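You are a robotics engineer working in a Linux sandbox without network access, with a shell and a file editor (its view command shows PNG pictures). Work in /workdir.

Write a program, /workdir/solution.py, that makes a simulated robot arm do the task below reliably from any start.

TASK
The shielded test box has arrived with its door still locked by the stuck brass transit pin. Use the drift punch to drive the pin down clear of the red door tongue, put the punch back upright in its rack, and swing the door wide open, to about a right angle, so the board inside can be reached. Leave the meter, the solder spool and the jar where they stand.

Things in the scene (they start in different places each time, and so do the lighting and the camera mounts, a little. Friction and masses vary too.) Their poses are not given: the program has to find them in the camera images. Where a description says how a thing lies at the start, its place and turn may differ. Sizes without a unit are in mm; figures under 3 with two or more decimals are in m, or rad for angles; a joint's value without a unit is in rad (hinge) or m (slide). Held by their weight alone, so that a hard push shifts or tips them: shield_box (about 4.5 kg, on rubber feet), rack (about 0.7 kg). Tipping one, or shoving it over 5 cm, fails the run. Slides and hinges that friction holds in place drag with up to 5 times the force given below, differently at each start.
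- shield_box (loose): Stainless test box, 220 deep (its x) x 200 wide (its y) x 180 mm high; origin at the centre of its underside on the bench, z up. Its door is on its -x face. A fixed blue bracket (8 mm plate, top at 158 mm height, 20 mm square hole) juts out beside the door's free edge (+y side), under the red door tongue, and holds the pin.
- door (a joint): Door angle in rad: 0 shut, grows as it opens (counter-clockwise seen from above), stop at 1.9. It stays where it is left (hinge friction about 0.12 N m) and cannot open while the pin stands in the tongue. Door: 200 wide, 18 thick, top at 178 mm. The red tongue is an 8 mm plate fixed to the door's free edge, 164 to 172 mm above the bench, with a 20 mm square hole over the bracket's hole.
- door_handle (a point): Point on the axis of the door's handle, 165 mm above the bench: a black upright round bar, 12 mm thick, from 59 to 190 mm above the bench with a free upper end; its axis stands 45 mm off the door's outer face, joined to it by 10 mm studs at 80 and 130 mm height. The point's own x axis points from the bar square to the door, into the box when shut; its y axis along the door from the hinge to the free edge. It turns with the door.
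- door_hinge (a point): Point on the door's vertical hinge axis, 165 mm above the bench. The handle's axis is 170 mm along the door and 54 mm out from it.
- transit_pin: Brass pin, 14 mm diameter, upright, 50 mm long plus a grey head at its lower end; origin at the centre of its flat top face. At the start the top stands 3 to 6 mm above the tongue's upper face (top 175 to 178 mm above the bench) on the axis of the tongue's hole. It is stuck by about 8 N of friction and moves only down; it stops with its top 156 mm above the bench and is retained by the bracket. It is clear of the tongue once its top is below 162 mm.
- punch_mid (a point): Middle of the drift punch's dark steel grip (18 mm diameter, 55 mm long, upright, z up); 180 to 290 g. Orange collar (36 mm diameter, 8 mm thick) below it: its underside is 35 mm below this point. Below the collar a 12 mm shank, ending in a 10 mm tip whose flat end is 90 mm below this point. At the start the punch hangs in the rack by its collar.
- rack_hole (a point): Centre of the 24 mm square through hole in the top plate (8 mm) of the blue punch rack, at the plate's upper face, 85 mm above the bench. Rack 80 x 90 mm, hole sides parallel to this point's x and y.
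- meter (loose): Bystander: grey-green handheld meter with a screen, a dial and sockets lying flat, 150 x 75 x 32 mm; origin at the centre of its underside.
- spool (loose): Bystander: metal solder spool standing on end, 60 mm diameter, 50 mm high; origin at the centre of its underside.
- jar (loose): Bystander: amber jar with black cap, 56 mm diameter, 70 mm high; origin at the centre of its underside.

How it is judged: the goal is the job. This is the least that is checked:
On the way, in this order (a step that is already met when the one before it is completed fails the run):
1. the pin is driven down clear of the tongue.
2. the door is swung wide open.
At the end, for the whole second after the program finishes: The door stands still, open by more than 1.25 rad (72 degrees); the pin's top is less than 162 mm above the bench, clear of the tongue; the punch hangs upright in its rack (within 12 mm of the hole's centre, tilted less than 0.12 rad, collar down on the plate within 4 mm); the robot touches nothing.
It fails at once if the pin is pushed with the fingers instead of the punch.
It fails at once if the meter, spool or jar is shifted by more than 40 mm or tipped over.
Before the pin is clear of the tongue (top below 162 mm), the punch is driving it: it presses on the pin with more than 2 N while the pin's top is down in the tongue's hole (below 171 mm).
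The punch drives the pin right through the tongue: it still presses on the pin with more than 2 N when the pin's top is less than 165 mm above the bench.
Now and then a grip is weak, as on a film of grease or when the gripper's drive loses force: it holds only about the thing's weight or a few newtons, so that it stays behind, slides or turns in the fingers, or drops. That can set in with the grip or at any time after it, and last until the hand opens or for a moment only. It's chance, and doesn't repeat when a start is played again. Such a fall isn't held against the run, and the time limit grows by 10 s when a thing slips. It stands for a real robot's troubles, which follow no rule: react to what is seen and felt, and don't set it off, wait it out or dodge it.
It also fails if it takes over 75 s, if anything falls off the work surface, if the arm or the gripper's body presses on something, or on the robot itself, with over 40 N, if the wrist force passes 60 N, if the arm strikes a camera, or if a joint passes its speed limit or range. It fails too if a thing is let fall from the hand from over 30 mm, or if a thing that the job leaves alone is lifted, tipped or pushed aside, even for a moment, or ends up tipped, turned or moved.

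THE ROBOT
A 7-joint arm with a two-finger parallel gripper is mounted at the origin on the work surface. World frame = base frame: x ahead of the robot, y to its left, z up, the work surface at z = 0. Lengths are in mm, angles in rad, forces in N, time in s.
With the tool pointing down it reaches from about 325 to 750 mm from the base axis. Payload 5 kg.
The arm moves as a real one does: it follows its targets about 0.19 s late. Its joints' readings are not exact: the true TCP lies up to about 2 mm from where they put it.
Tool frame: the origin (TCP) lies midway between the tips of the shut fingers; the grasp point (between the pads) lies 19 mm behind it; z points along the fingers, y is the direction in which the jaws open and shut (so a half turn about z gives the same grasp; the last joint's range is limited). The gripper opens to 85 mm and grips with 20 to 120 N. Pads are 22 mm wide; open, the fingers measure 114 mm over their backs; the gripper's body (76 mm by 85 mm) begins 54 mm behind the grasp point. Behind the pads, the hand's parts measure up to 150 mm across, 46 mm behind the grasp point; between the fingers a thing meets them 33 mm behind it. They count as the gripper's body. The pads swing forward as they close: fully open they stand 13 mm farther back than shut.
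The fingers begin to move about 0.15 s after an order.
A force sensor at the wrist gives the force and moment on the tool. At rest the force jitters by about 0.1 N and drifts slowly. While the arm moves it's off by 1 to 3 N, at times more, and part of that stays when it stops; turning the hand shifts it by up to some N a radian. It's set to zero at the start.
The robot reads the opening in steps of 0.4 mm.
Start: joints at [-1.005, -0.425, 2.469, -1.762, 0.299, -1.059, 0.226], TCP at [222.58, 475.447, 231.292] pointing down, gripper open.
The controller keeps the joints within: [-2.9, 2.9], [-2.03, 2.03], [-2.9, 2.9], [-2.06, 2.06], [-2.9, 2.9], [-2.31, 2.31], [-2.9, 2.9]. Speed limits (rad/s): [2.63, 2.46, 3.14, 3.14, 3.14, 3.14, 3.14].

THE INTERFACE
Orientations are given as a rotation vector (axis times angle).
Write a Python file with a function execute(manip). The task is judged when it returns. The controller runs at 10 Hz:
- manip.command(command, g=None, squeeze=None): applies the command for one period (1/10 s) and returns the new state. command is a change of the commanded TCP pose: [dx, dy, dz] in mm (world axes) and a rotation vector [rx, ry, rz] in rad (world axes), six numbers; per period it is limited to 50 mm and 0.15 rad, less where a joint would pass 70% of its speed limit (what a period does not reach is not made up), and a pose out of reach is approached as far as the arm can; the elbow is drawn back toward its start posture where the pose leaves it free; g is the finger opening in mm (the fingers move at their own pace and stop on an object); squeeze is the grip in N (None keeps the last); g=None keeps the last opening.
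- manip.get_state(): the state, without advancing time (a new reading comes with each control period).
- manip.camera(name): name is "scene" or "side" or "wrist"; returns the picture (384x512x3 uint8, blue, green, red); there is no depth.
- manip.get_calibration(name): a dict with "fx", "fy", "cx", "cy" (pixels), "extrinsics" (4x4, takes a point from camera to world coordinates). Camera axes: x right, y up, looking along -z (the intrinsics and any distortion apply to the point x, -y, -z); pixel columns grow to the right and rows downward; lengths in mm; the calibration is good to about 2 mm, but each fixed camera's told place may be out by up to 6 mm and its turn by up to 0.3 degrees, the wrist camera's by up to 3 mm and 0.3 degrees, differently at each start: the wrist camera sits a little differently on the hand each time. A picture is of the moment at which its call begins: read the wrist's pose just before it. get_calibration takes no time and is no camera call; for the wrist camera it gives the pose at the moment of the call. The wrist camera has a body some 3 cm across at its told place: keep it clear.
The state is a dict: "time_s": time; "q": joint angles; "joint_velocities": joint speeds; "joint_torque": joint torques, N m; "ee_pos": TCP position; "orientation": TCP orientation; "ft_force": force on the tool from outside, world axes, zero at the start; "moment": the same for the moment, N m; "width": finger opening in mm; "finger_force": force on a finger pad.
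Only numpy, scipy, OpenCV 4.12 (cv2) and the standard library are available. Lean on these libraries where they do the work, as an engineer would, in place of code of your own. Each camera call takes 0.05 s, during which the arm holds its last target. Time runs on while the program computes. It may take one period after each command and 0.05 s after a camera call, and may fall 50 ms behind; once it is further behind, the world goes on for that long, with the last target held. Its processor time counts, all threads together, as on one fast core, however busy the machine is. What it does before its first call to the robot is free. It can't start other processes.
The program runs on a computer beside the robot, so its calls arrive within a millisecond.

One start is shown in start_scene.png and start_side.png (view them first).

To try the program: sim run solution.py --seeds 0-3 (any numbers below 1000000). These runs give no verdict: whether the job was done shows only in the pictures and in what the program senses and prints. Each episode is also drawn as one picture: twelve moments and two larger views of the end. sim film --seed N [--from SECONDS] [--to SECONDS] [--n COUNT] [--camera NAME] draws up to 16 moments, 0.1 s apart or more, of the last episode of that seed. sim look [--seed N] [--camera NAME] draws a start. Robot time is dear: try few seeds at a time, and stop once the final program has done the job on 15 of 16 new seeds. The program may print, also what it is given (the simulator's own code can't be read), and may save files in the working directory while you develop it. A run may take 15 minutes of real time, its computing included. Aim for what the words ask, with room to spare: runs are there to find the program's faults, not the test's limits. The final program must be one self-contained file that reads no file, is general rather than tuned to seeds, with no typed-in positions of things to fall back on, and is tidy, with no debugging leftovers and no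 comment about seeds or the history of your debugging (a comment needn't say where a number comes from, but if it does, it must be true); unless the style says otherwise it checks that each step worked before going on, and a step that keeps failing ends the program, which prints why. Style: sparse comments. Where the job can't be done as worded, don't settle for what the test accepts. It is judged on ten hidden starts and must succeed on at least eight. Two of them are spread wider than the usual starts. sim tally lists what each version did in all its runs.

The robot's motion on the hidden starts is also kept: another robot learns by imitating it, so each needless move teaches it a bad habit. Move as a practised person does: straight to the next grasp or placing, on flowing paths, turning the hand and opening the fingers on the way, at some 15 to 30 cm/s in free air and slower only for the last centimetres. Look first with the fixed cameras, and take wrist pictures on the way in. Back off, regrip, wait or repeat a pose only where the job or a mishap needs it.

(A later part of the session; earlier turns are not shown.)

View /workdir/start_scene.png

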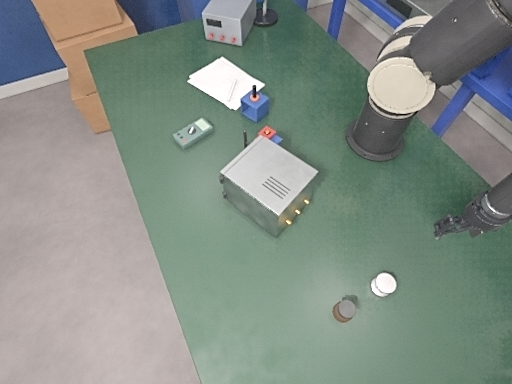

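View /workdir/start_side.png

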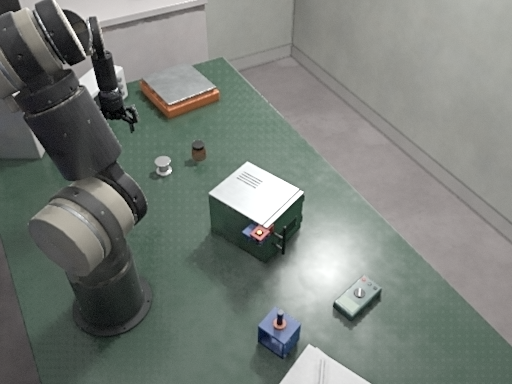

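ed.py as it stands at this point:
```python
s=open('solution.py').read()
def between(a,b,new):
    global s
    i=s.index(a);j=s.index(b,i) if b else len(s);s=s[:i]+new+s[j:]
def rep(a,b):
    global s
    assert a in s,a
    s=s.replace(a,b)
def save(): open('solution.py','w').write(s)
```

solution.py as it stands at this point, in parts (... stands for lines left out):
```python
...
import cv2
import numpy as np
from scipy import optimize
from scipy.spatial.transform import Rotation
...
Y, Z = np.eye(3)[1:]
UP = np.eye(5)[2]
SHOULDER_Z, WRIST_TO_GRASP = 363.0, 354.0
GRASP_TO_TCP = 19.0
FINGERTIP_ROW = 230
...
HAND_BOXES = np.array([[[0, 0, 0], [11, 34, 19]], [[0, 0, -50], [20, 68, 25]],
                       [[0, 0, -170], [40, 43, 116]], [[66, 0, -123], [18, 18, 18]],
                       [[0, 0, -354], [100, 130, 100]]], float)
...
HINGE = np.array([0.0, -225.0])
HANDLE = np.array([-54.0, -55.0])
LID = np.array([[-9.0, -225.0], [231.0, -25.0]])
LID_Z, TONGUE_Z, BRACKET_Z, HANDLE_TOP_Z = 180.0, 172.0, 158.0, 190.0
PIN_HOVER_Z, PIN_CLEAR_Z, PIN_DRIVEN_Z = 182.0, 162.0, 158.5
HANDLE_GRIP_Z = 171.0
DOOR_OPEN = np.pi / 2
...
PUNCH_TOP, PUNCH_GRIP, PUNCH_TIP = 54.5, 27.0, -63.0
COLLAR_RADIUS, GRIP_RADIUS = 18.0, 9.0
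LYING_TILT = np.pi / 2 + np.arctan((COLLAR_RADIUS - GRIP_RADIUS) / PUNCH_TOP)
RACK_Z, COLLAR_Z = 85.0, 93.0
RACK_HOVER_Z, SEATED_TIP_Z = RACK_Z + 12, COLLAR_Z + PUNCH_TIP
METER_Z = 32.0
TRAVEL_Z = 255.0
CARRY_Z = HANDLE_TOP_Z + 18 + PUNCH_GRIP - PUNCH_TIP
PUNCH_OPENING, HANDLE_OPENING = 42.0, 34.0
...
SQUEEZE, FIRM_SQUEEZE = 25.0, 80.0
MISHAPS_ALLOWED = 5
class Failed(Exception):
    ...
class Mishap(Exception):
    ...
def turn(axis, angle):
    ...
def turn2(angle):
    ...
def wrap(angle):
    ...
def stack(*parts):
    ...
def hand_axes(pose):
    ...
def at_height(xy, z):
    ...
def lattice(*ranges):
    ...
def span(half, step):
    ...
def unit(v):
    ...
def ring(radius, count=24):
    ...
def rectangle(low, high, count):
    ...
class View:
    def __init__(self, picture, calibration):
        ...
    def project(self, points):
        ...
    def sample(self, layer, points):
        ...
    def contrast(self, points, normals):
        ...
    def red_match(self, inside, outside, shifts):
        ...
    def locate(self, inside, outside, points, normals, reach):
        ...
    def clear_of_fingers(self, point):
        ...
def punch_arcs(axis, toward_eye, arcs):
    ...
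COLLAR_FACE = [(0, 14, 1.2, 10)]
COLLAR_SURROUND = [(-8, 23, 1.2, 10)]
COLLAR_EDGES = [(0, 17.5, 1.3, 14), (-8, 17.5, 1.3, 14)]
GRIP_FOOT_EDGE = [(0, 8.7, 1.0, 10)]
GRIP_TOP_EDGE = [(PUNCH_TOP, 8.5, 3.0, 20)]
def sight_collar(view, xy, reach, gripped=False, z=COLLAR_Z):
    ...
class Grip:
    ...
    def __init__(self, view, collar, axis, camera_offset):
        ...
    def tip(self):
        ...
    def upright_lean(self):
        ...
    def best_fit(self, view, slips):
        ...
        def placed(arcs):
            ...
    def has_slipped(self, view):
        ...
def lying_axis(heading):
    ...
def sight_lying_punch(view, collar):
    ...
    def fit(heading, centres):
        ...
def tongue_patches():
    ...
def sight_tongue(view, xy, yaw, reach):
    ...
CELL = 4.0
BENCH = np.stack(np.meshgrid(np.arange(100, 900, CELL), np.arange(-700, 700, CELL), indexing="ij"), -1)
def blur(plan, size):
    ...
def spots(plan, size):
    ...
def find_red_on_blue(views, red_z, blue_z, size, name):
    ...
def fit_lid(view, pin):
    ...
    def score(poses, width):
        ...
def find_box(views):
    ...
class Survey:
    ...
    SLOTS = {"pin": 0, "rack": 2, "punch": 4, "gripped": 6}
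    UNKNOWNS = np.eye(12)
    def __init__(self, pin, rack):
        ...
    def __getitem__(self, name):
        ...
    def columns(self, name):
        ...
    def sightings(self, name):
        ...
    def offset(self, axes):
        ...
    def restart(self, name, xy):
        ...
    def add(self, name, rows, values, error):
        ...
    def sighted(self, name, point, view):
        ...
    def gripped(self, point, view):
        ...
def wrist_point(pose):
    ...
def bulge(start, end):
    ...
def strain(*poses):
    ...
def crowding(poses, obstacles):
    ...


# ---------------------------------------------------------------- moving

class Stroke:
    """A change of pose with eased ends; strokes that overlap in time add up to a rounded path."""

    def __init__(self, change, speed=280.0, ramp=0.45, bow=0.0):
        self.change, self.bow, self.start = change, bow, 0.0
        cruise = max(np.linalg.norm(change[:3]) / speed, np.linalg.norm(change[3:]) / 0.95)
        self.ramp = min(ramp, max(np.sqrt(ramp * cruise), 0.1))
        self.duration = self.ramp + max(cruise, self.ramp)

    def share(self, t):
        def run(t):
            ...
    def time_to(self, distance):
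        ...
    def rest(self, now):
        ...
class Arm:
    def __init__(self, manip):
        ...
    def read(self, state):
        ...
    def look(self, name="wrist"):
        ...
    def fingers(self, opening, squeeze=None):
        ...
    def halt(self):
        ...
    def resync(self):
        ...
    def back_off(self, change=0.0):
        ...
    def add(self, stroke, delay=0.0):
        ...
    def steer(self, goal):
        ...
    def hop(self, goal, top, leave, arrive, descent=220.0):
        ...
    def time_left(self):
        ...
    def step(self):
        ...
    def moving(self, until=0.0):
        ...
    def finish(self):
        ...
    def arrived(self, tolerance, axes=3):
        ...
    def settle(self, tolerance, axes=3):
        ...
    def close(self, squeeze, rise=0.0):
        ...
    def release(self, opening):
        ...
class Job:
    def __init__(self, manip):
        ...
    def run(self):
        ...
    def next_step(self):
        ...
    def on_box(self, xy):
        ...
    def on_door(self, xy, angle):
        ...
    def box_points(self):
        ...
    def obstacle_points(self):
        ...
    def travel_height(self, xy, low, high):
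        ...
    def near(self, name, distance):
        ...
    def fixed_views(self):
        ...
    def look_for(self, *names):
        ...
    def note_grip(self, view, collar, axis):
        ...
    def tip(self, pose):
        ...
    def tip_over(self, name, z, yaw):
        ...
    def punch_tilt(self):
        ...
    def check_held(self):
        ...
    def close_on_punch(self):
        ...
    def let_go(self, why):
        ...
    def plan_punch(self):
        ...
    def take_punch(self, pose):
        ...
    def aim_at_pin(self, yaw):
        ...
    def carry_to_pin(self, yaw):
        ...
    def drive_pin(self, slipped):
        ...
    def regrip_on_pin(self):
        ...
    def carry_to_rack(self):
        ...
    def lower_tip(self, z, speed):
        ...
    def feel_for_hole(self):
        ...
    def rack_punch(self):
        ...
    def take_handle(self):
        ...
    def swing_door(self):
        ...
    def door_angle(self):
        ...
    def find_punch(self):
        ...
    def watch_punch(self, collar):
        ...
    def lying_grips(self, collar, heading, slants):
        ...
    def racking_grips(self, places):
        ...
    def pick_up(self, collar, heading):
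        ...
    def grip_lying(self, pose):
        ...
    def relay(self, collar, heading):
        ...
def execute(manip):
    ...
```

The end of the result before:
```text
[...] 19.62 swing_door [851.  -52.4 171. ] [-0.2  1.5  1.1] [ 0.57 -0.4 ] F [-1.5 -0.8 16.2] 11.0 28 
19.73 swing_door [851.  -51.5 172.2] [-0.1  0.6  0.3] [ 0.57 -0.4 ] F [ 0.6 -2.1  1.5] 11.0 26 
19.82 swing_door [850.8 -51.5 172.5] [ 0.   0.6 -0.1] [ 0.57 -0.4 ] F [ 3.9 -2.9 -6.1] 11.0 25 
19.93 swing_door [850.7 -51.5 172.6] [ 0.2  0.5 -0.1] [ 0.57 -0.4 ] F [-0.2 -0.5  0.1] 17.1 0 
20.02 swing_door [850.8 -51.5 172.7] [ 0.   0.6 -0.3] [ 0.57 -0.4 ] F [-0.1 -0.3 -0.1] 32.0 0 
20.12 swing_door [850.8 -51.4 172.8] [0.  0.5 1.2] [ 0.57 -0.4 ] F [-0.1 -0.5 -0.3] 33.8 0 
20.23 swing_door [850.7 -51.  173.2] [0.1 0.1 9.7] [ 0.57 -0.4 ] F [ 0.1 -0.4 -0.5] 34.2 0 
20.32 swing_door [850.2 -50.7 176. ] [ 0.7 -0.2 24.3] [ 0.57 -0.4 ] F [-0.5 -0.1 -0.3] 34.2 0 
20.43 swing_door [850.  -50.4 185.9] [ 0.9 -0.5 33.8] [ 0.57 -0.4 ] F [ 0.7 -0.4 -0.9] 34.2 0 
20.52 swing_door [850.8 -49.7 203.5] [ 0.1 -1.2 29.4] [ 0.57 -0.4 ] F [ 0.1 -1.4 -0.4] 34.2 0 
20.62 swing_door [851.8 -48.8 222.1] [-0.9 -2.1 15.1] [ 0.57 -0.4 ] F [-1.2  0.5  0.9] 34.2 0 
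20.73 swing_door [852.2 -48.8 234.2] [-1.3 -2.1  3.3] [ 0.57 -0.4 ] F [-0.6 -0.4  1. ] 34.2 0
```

```bash
cd /workdir && cat > e.py <<'E'
from ed import *
rep("ramp=0.45, bow=0.0):","ramp=0.45, bow=0.0, turn_rate=1.25):")
rep("/ 0.95)","/ turn_rate)")
rep("ramp=0.7)","ramp=0.7, turn_rate=0.9)")
save()
E
python e.py; OMP_NUM_THREADS=1 python mock.py wide 60 | awk '{print $(NF-3),$(NF-2),$NF}' | sort | uniq -c; sim run solution.py --seeds 100-103
```

```text
      3 loss0 sp1.0 ok
      8 loss0 sp1.1 ok
     10 loss0 sp1.2 ok
     17 loss0 sp1.3 ok
      4 loss0 sp1.4 ok
      2 loss0 sp1.5 ok
      4 loss0 sp1.7 ok
      3 loss0 sp1.9 ok
      1 loss0 sp2.0 ok
      1 loss0 sp2.1 ok
      3 loss1 sp1.2 ok
      1 loss1 sp1.4 ok
      1 loss1 sp1.5 ok
      1 loss1 sp1.6 ok
      1 loss1 sp1.8 ok
seed 100: ran (23.57 s, 0.07 s of it while the program computed)
  peaks (forces smoothed over 0.04 s; joint_speed as a share of its limit): {'wrist_N': 18.26, 'joint_speed': 0.36}
seed 101: ran (20.72 s, 0.07 s of it while the program computed)
  peaks (forces smoothed over 0.04 s; joint_speed as a share of its limit): {'wrist_N': 14.25, 'joint_speed': 0.38}
seed 102: ran (24.75 s, 0.1 s of it while the program computed)
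  peaks (forces smoothed over 0.04 s; joint_speed as a share of its limit): {'wrist_N': 16.56, 'joint_speed': 0.29}
  printed:
    Mishap: the punch left the fingers
seed 103: ran (22.29 s, 0.14 s of it while the program computed)
  peaks (forces smoothed over 0.04 s; joint_speed as a share of its limit): {'wrist_N': 15.14, 'joint_speed': 0.37}
seed 100 drawn, picture: /workdir/pics/film_66_100.png
seed 101 drawn, picture: /workdir/pics/film_66_101.png
seed 102 drawn, picture: /workdir/pics/film_66_102.png
seed 103 drawn, picture: /workdir/pics/film_66_103.png
4 run
```

View /workdir/pics/film_66_102.png

```bash
cd /workdir && sim film --seed 102 --from 4 --to 10 --n 16 --camera wrist; cat > ends.py <<'E'
import cv2,sys,glob,numpy as np
ims=[]
for n in sys.argv[1:]:
    f=sorted(glob.glob(f'pics/film_*_{n}.png'),key=lambda s:int(s.split('_')[1]))[0]
    im=cv2.imread(f)[675:,600:].copy();cv2.putText(im,n,(250,30),0,1,(0,255,255),2);ims.append(im)
cv2.imwrite('pics/a.png',np.vstack([np.hstack(ims[i:i+2]) for i in range(0,len(ims),2)]))
E
python ends.py 100 101 102 103
```

View /workdir/pics/a.png

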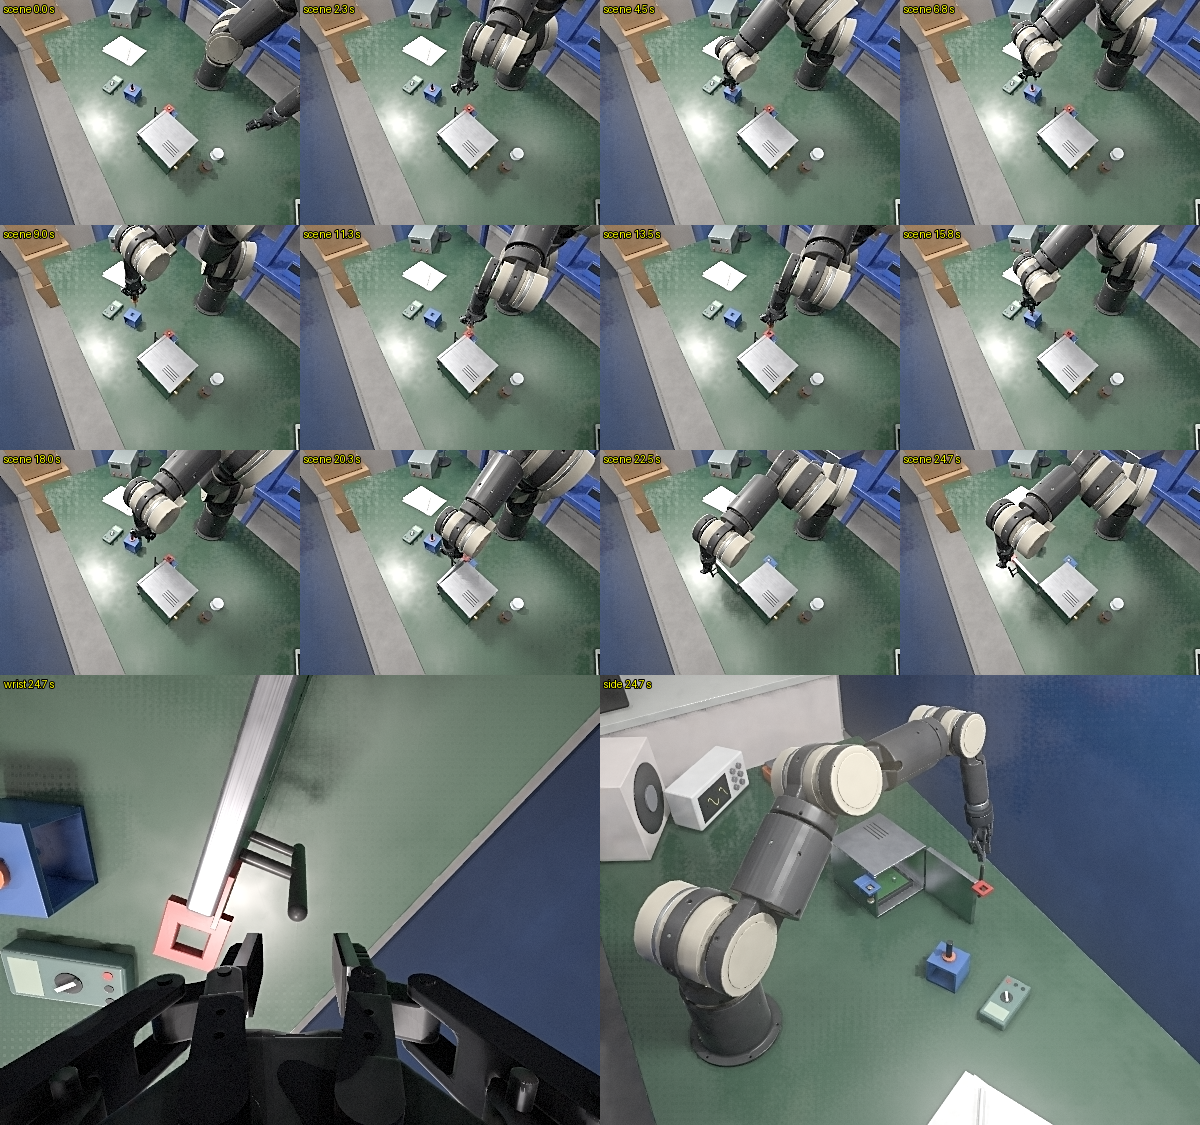

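```text
picture: /workdir/pics/part_0_102.png
```

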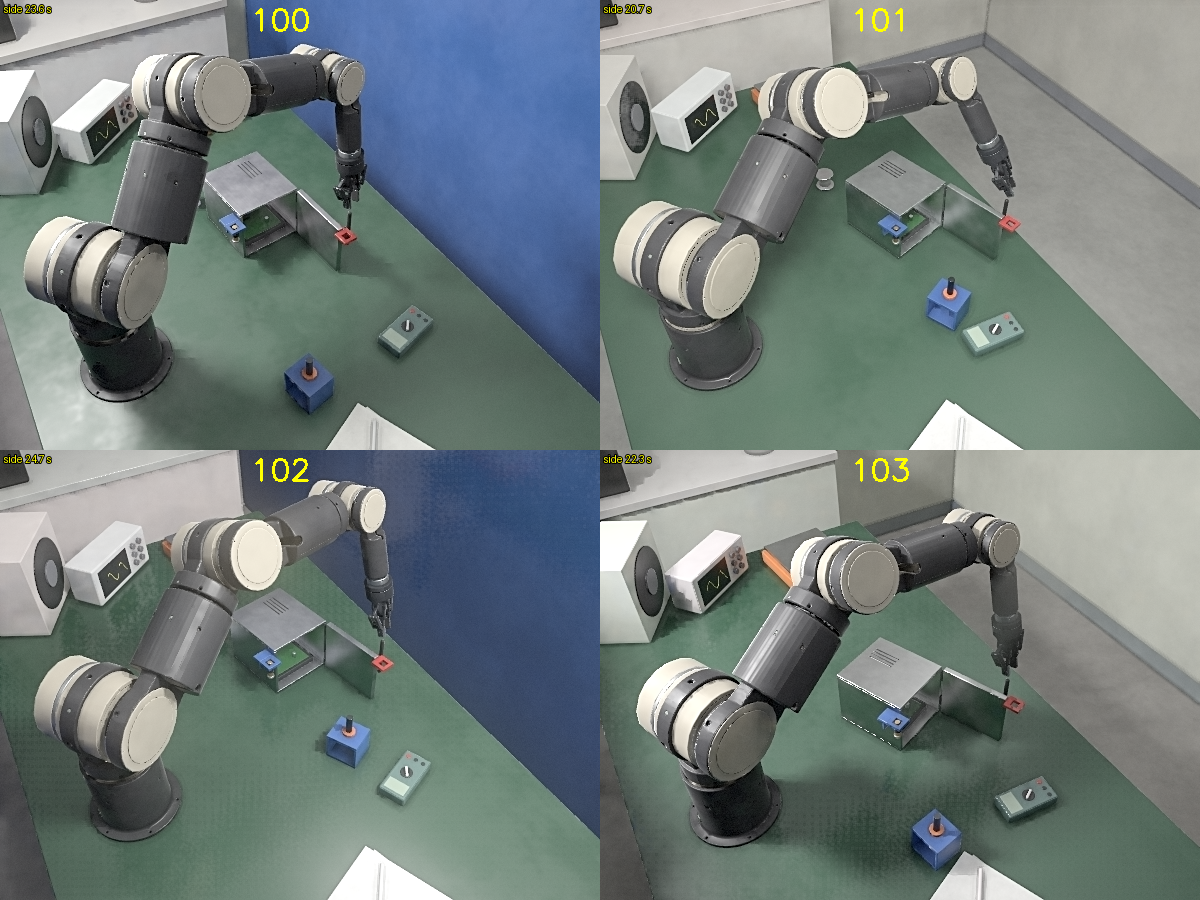

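```bash
cd /workdir && sim run solution.py --seeds 104-109 | sed 's/(forces smoothed.*limit)//' ; python ends.py 104 105 106 107 108 109
```

View /workdir/pics/a.png

```text
seed 104: ran (22.37 s, 0.12 s of it while the program computed)
  peaks : {'wrist_N': 17.83, 'joint_speed': 0.33}
seed 105: ran (21.97 s, 0.12 s of it while the program computed)
  peaks : {'wrist_N': 15.57, 'joint_speed': 0.36}
seed 106: ran (24.18 s, 0.08 s of it while the program computed)
  peaks : {'wrist_N': 14.13, 'joint_speed': 0.29}
seed 107: ran (23.67 s, 0.12 s of it while the program computed)
  peaks : {'wrist_N': 11.39, 'joint_speed': 0.32}
seed 108: ran (23.38 s, 0.08 s of it while the program computed)
  peaks : {'wrist_N': 14.95, 'joint_speed': 0.36}
seed 109: ran (22.86 s, 0.06 s of it while the program computed)
  peaks : {'wrist_N': 17.52, 'joint_speed': 0.38}
seed 104 drawn, picture: /workdir/pics/film_72_104.png
seed 105 drawn, picture: /workdir/pics/film_72_105.png
seed 106 drawn, picture: /workdir/pics/film_72_106.png
seed 107 drawn, picture: /workdir/pics/film_72_107.png
seed 108 drawn, picture: /workdir/pics/film_72_108.png
seed 109 drawn, picture: /workdir/pics/film_72_109.png
6 run
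```

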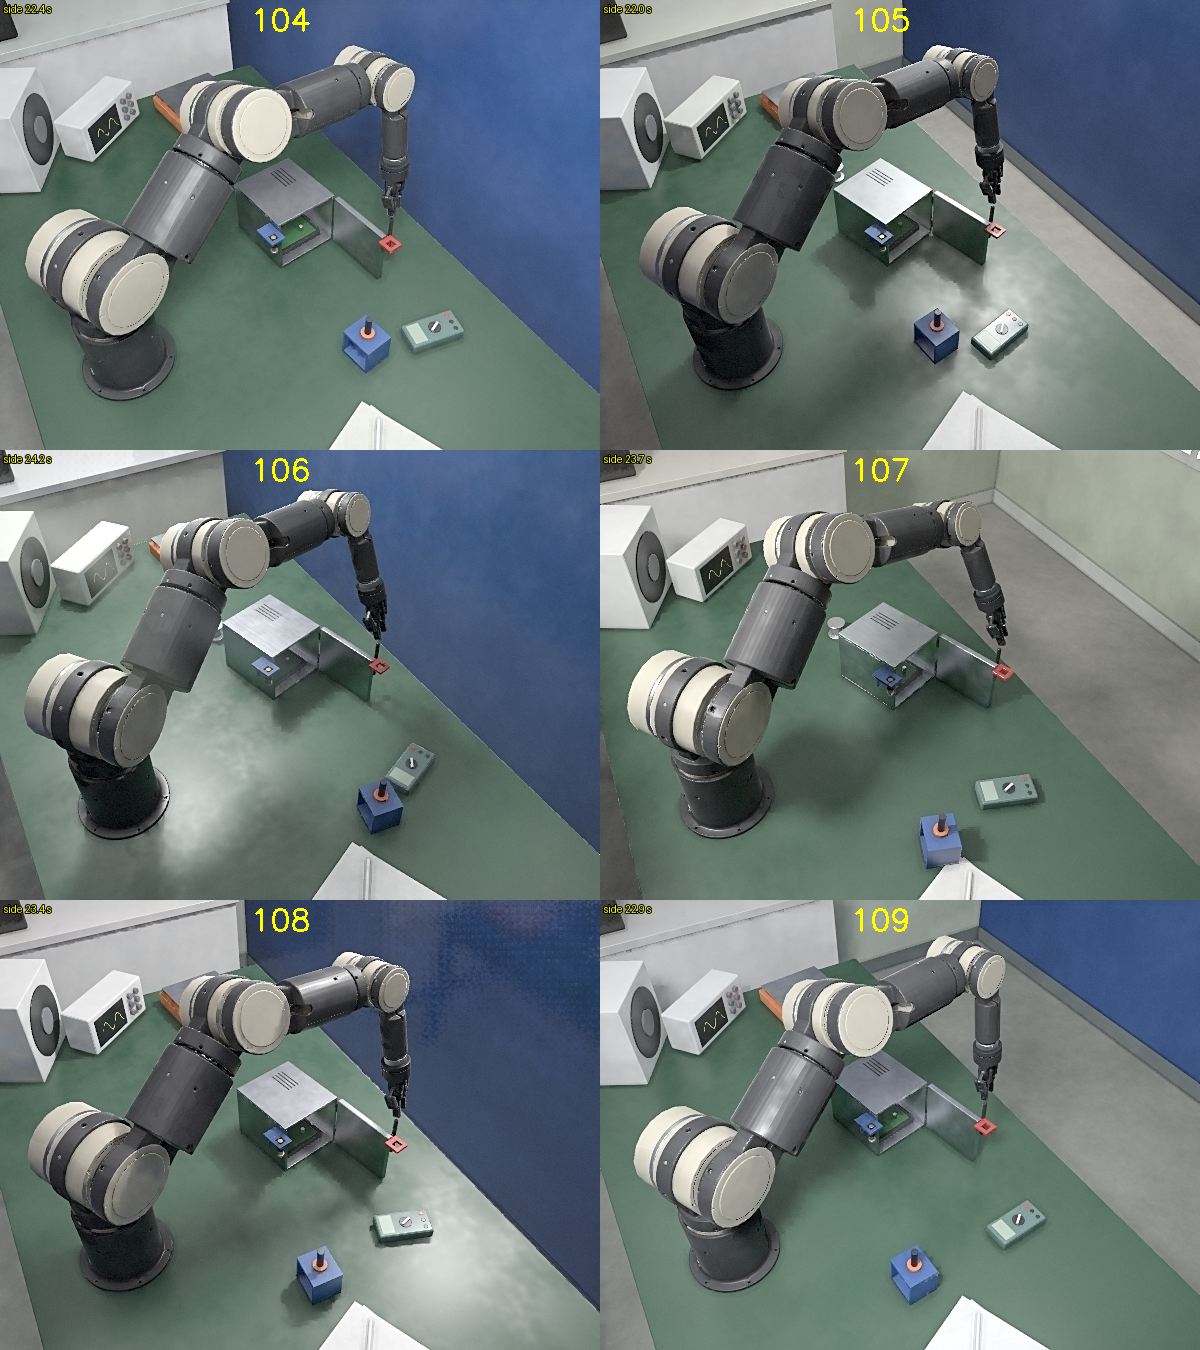

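```bash
cd /workdir && sim run solution.py --seeds 110-115 | sed 's/(forces smoothed.*limit)//' ; python ends.py 110 111 112 113 114 115; sim tally | tail -3
```

View /workdir/pics/a.png

```text
seed 110: ran (23.67 s, 0.12 s of it while the program computed)
  peaks : {'wrist_N': 14.27, 'joint_speed': 0.37}
seed 111: ran (21.63 s, 0.13 s of it while the program computed)
  peaks : {'wrist_N': 15.01, 'joint_speed': 0.4}
seed 112: ran (23.62 s, 0.12 s of it while the program computed)
  peaks : {'wrist_N': 20.09, 'joint_speed': 0.37}
seed 113: ran (21.87 s, 0.12 s of it while the program computed)
  peaks : {'wrist_N': 15.04, 'joint_speed': 0.35}
seed 114: ran (24.44 s, 0.09 s of it while the program computed)
  peaks : {'wrist_N': 22.62, 'joint_speed': 0.57}
seed 115: ran (22.17 s, 0.12 s of it while the program computed)
  peaks : {'wrist_N': 15.76, 'joint_speed': 0.46}
seed 110 drawn, picture: /workdir/pics/film_78_110.png
seed 111 drawn, picture: /workdir/pics/film_78_111.png
seed 112 drawn, picture: /workdir/pics/film_78_112.png
seed 113 drawn, picture: /workdir/pics/film_78_113.png
seed 114 drawn, picture: /workdir/pics/film_78_114.png
seed 115 drawn, picture: /workdir/pics/film_78_115.png
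6 run
version 12, t.py: 5 runs, on seeds 23-24,26-28; peak wrist force 67 N, highest fall 173 mm, largest shift of a thing to be left alone 1 mm
version 13, t.py: 4 runs, on seeds 40-43; peak wrist force 24 N, highest fall 0 mm, largest shift of a thing to be left alone 0 mm
version 14, solution.py as it stands: 16 runs, on seeds 100-115; peak wrist force 23 N, highest fall 6 mm, largest shift of a thing to be left alone 0 mm
```

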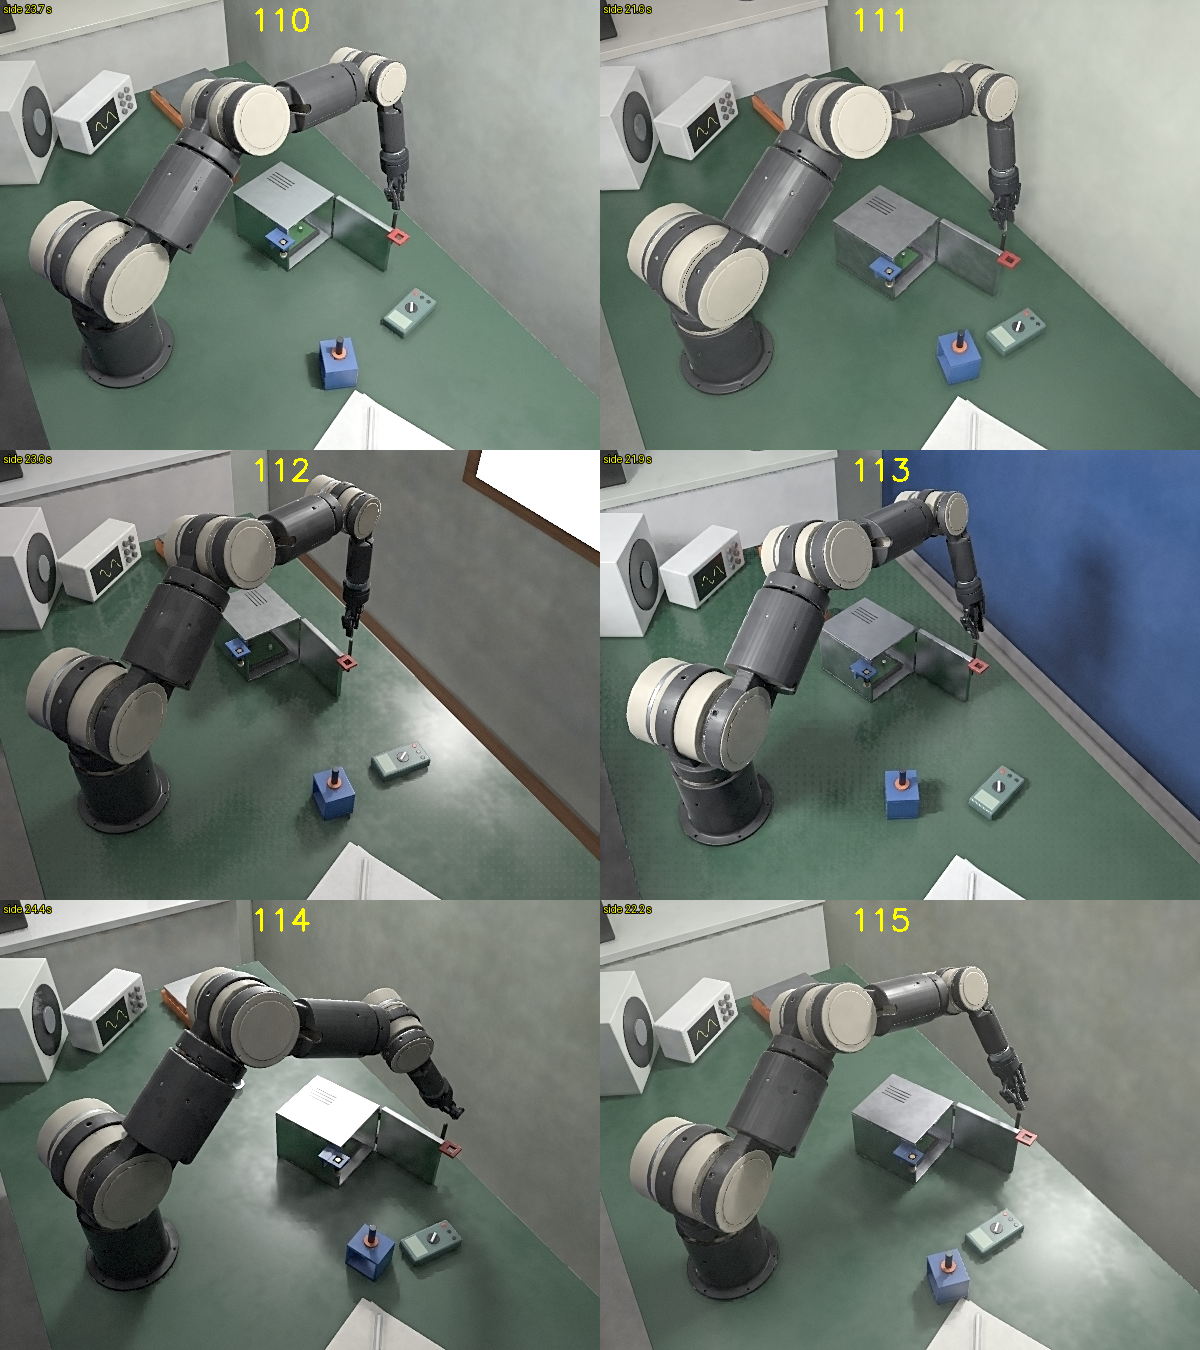

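```bash
cd /workdir && python - <<'E'
import ast,re
s=open('solution.py').read();t=ast.parse(s)
names={n.name for n in ast.walk(t) if isinstance(n,(ast.FunctionDef,ast.ClassDef))}|{n.id for n in ast.walk(t) if isinstance(n,ast.Name) and n.id.isupper()}
print('unused:',[n for n in names if len(re.findall(r'\b'+n+r'\b',s))<2])
E
grep -n -i -E 'seed|debug|open\(|print\(|^import|^from' solution.py; sim tally | tail -1
```

```text
unused: ['__getitem__', 'execute']
6:import cv2
7:import numpy as np
8:from scipy import optimize
9:from scipy.spatial.transform import Rotation
609:                print("Mishap:", mishap)
1053:        print("Stopped:", failure)
version 14, solution.py as it stands: 16 runs, on seeds 100-115; peak wrist force 23 N, highest fall 6 mm, largest shift of a thing to be left alone 0 mm
```

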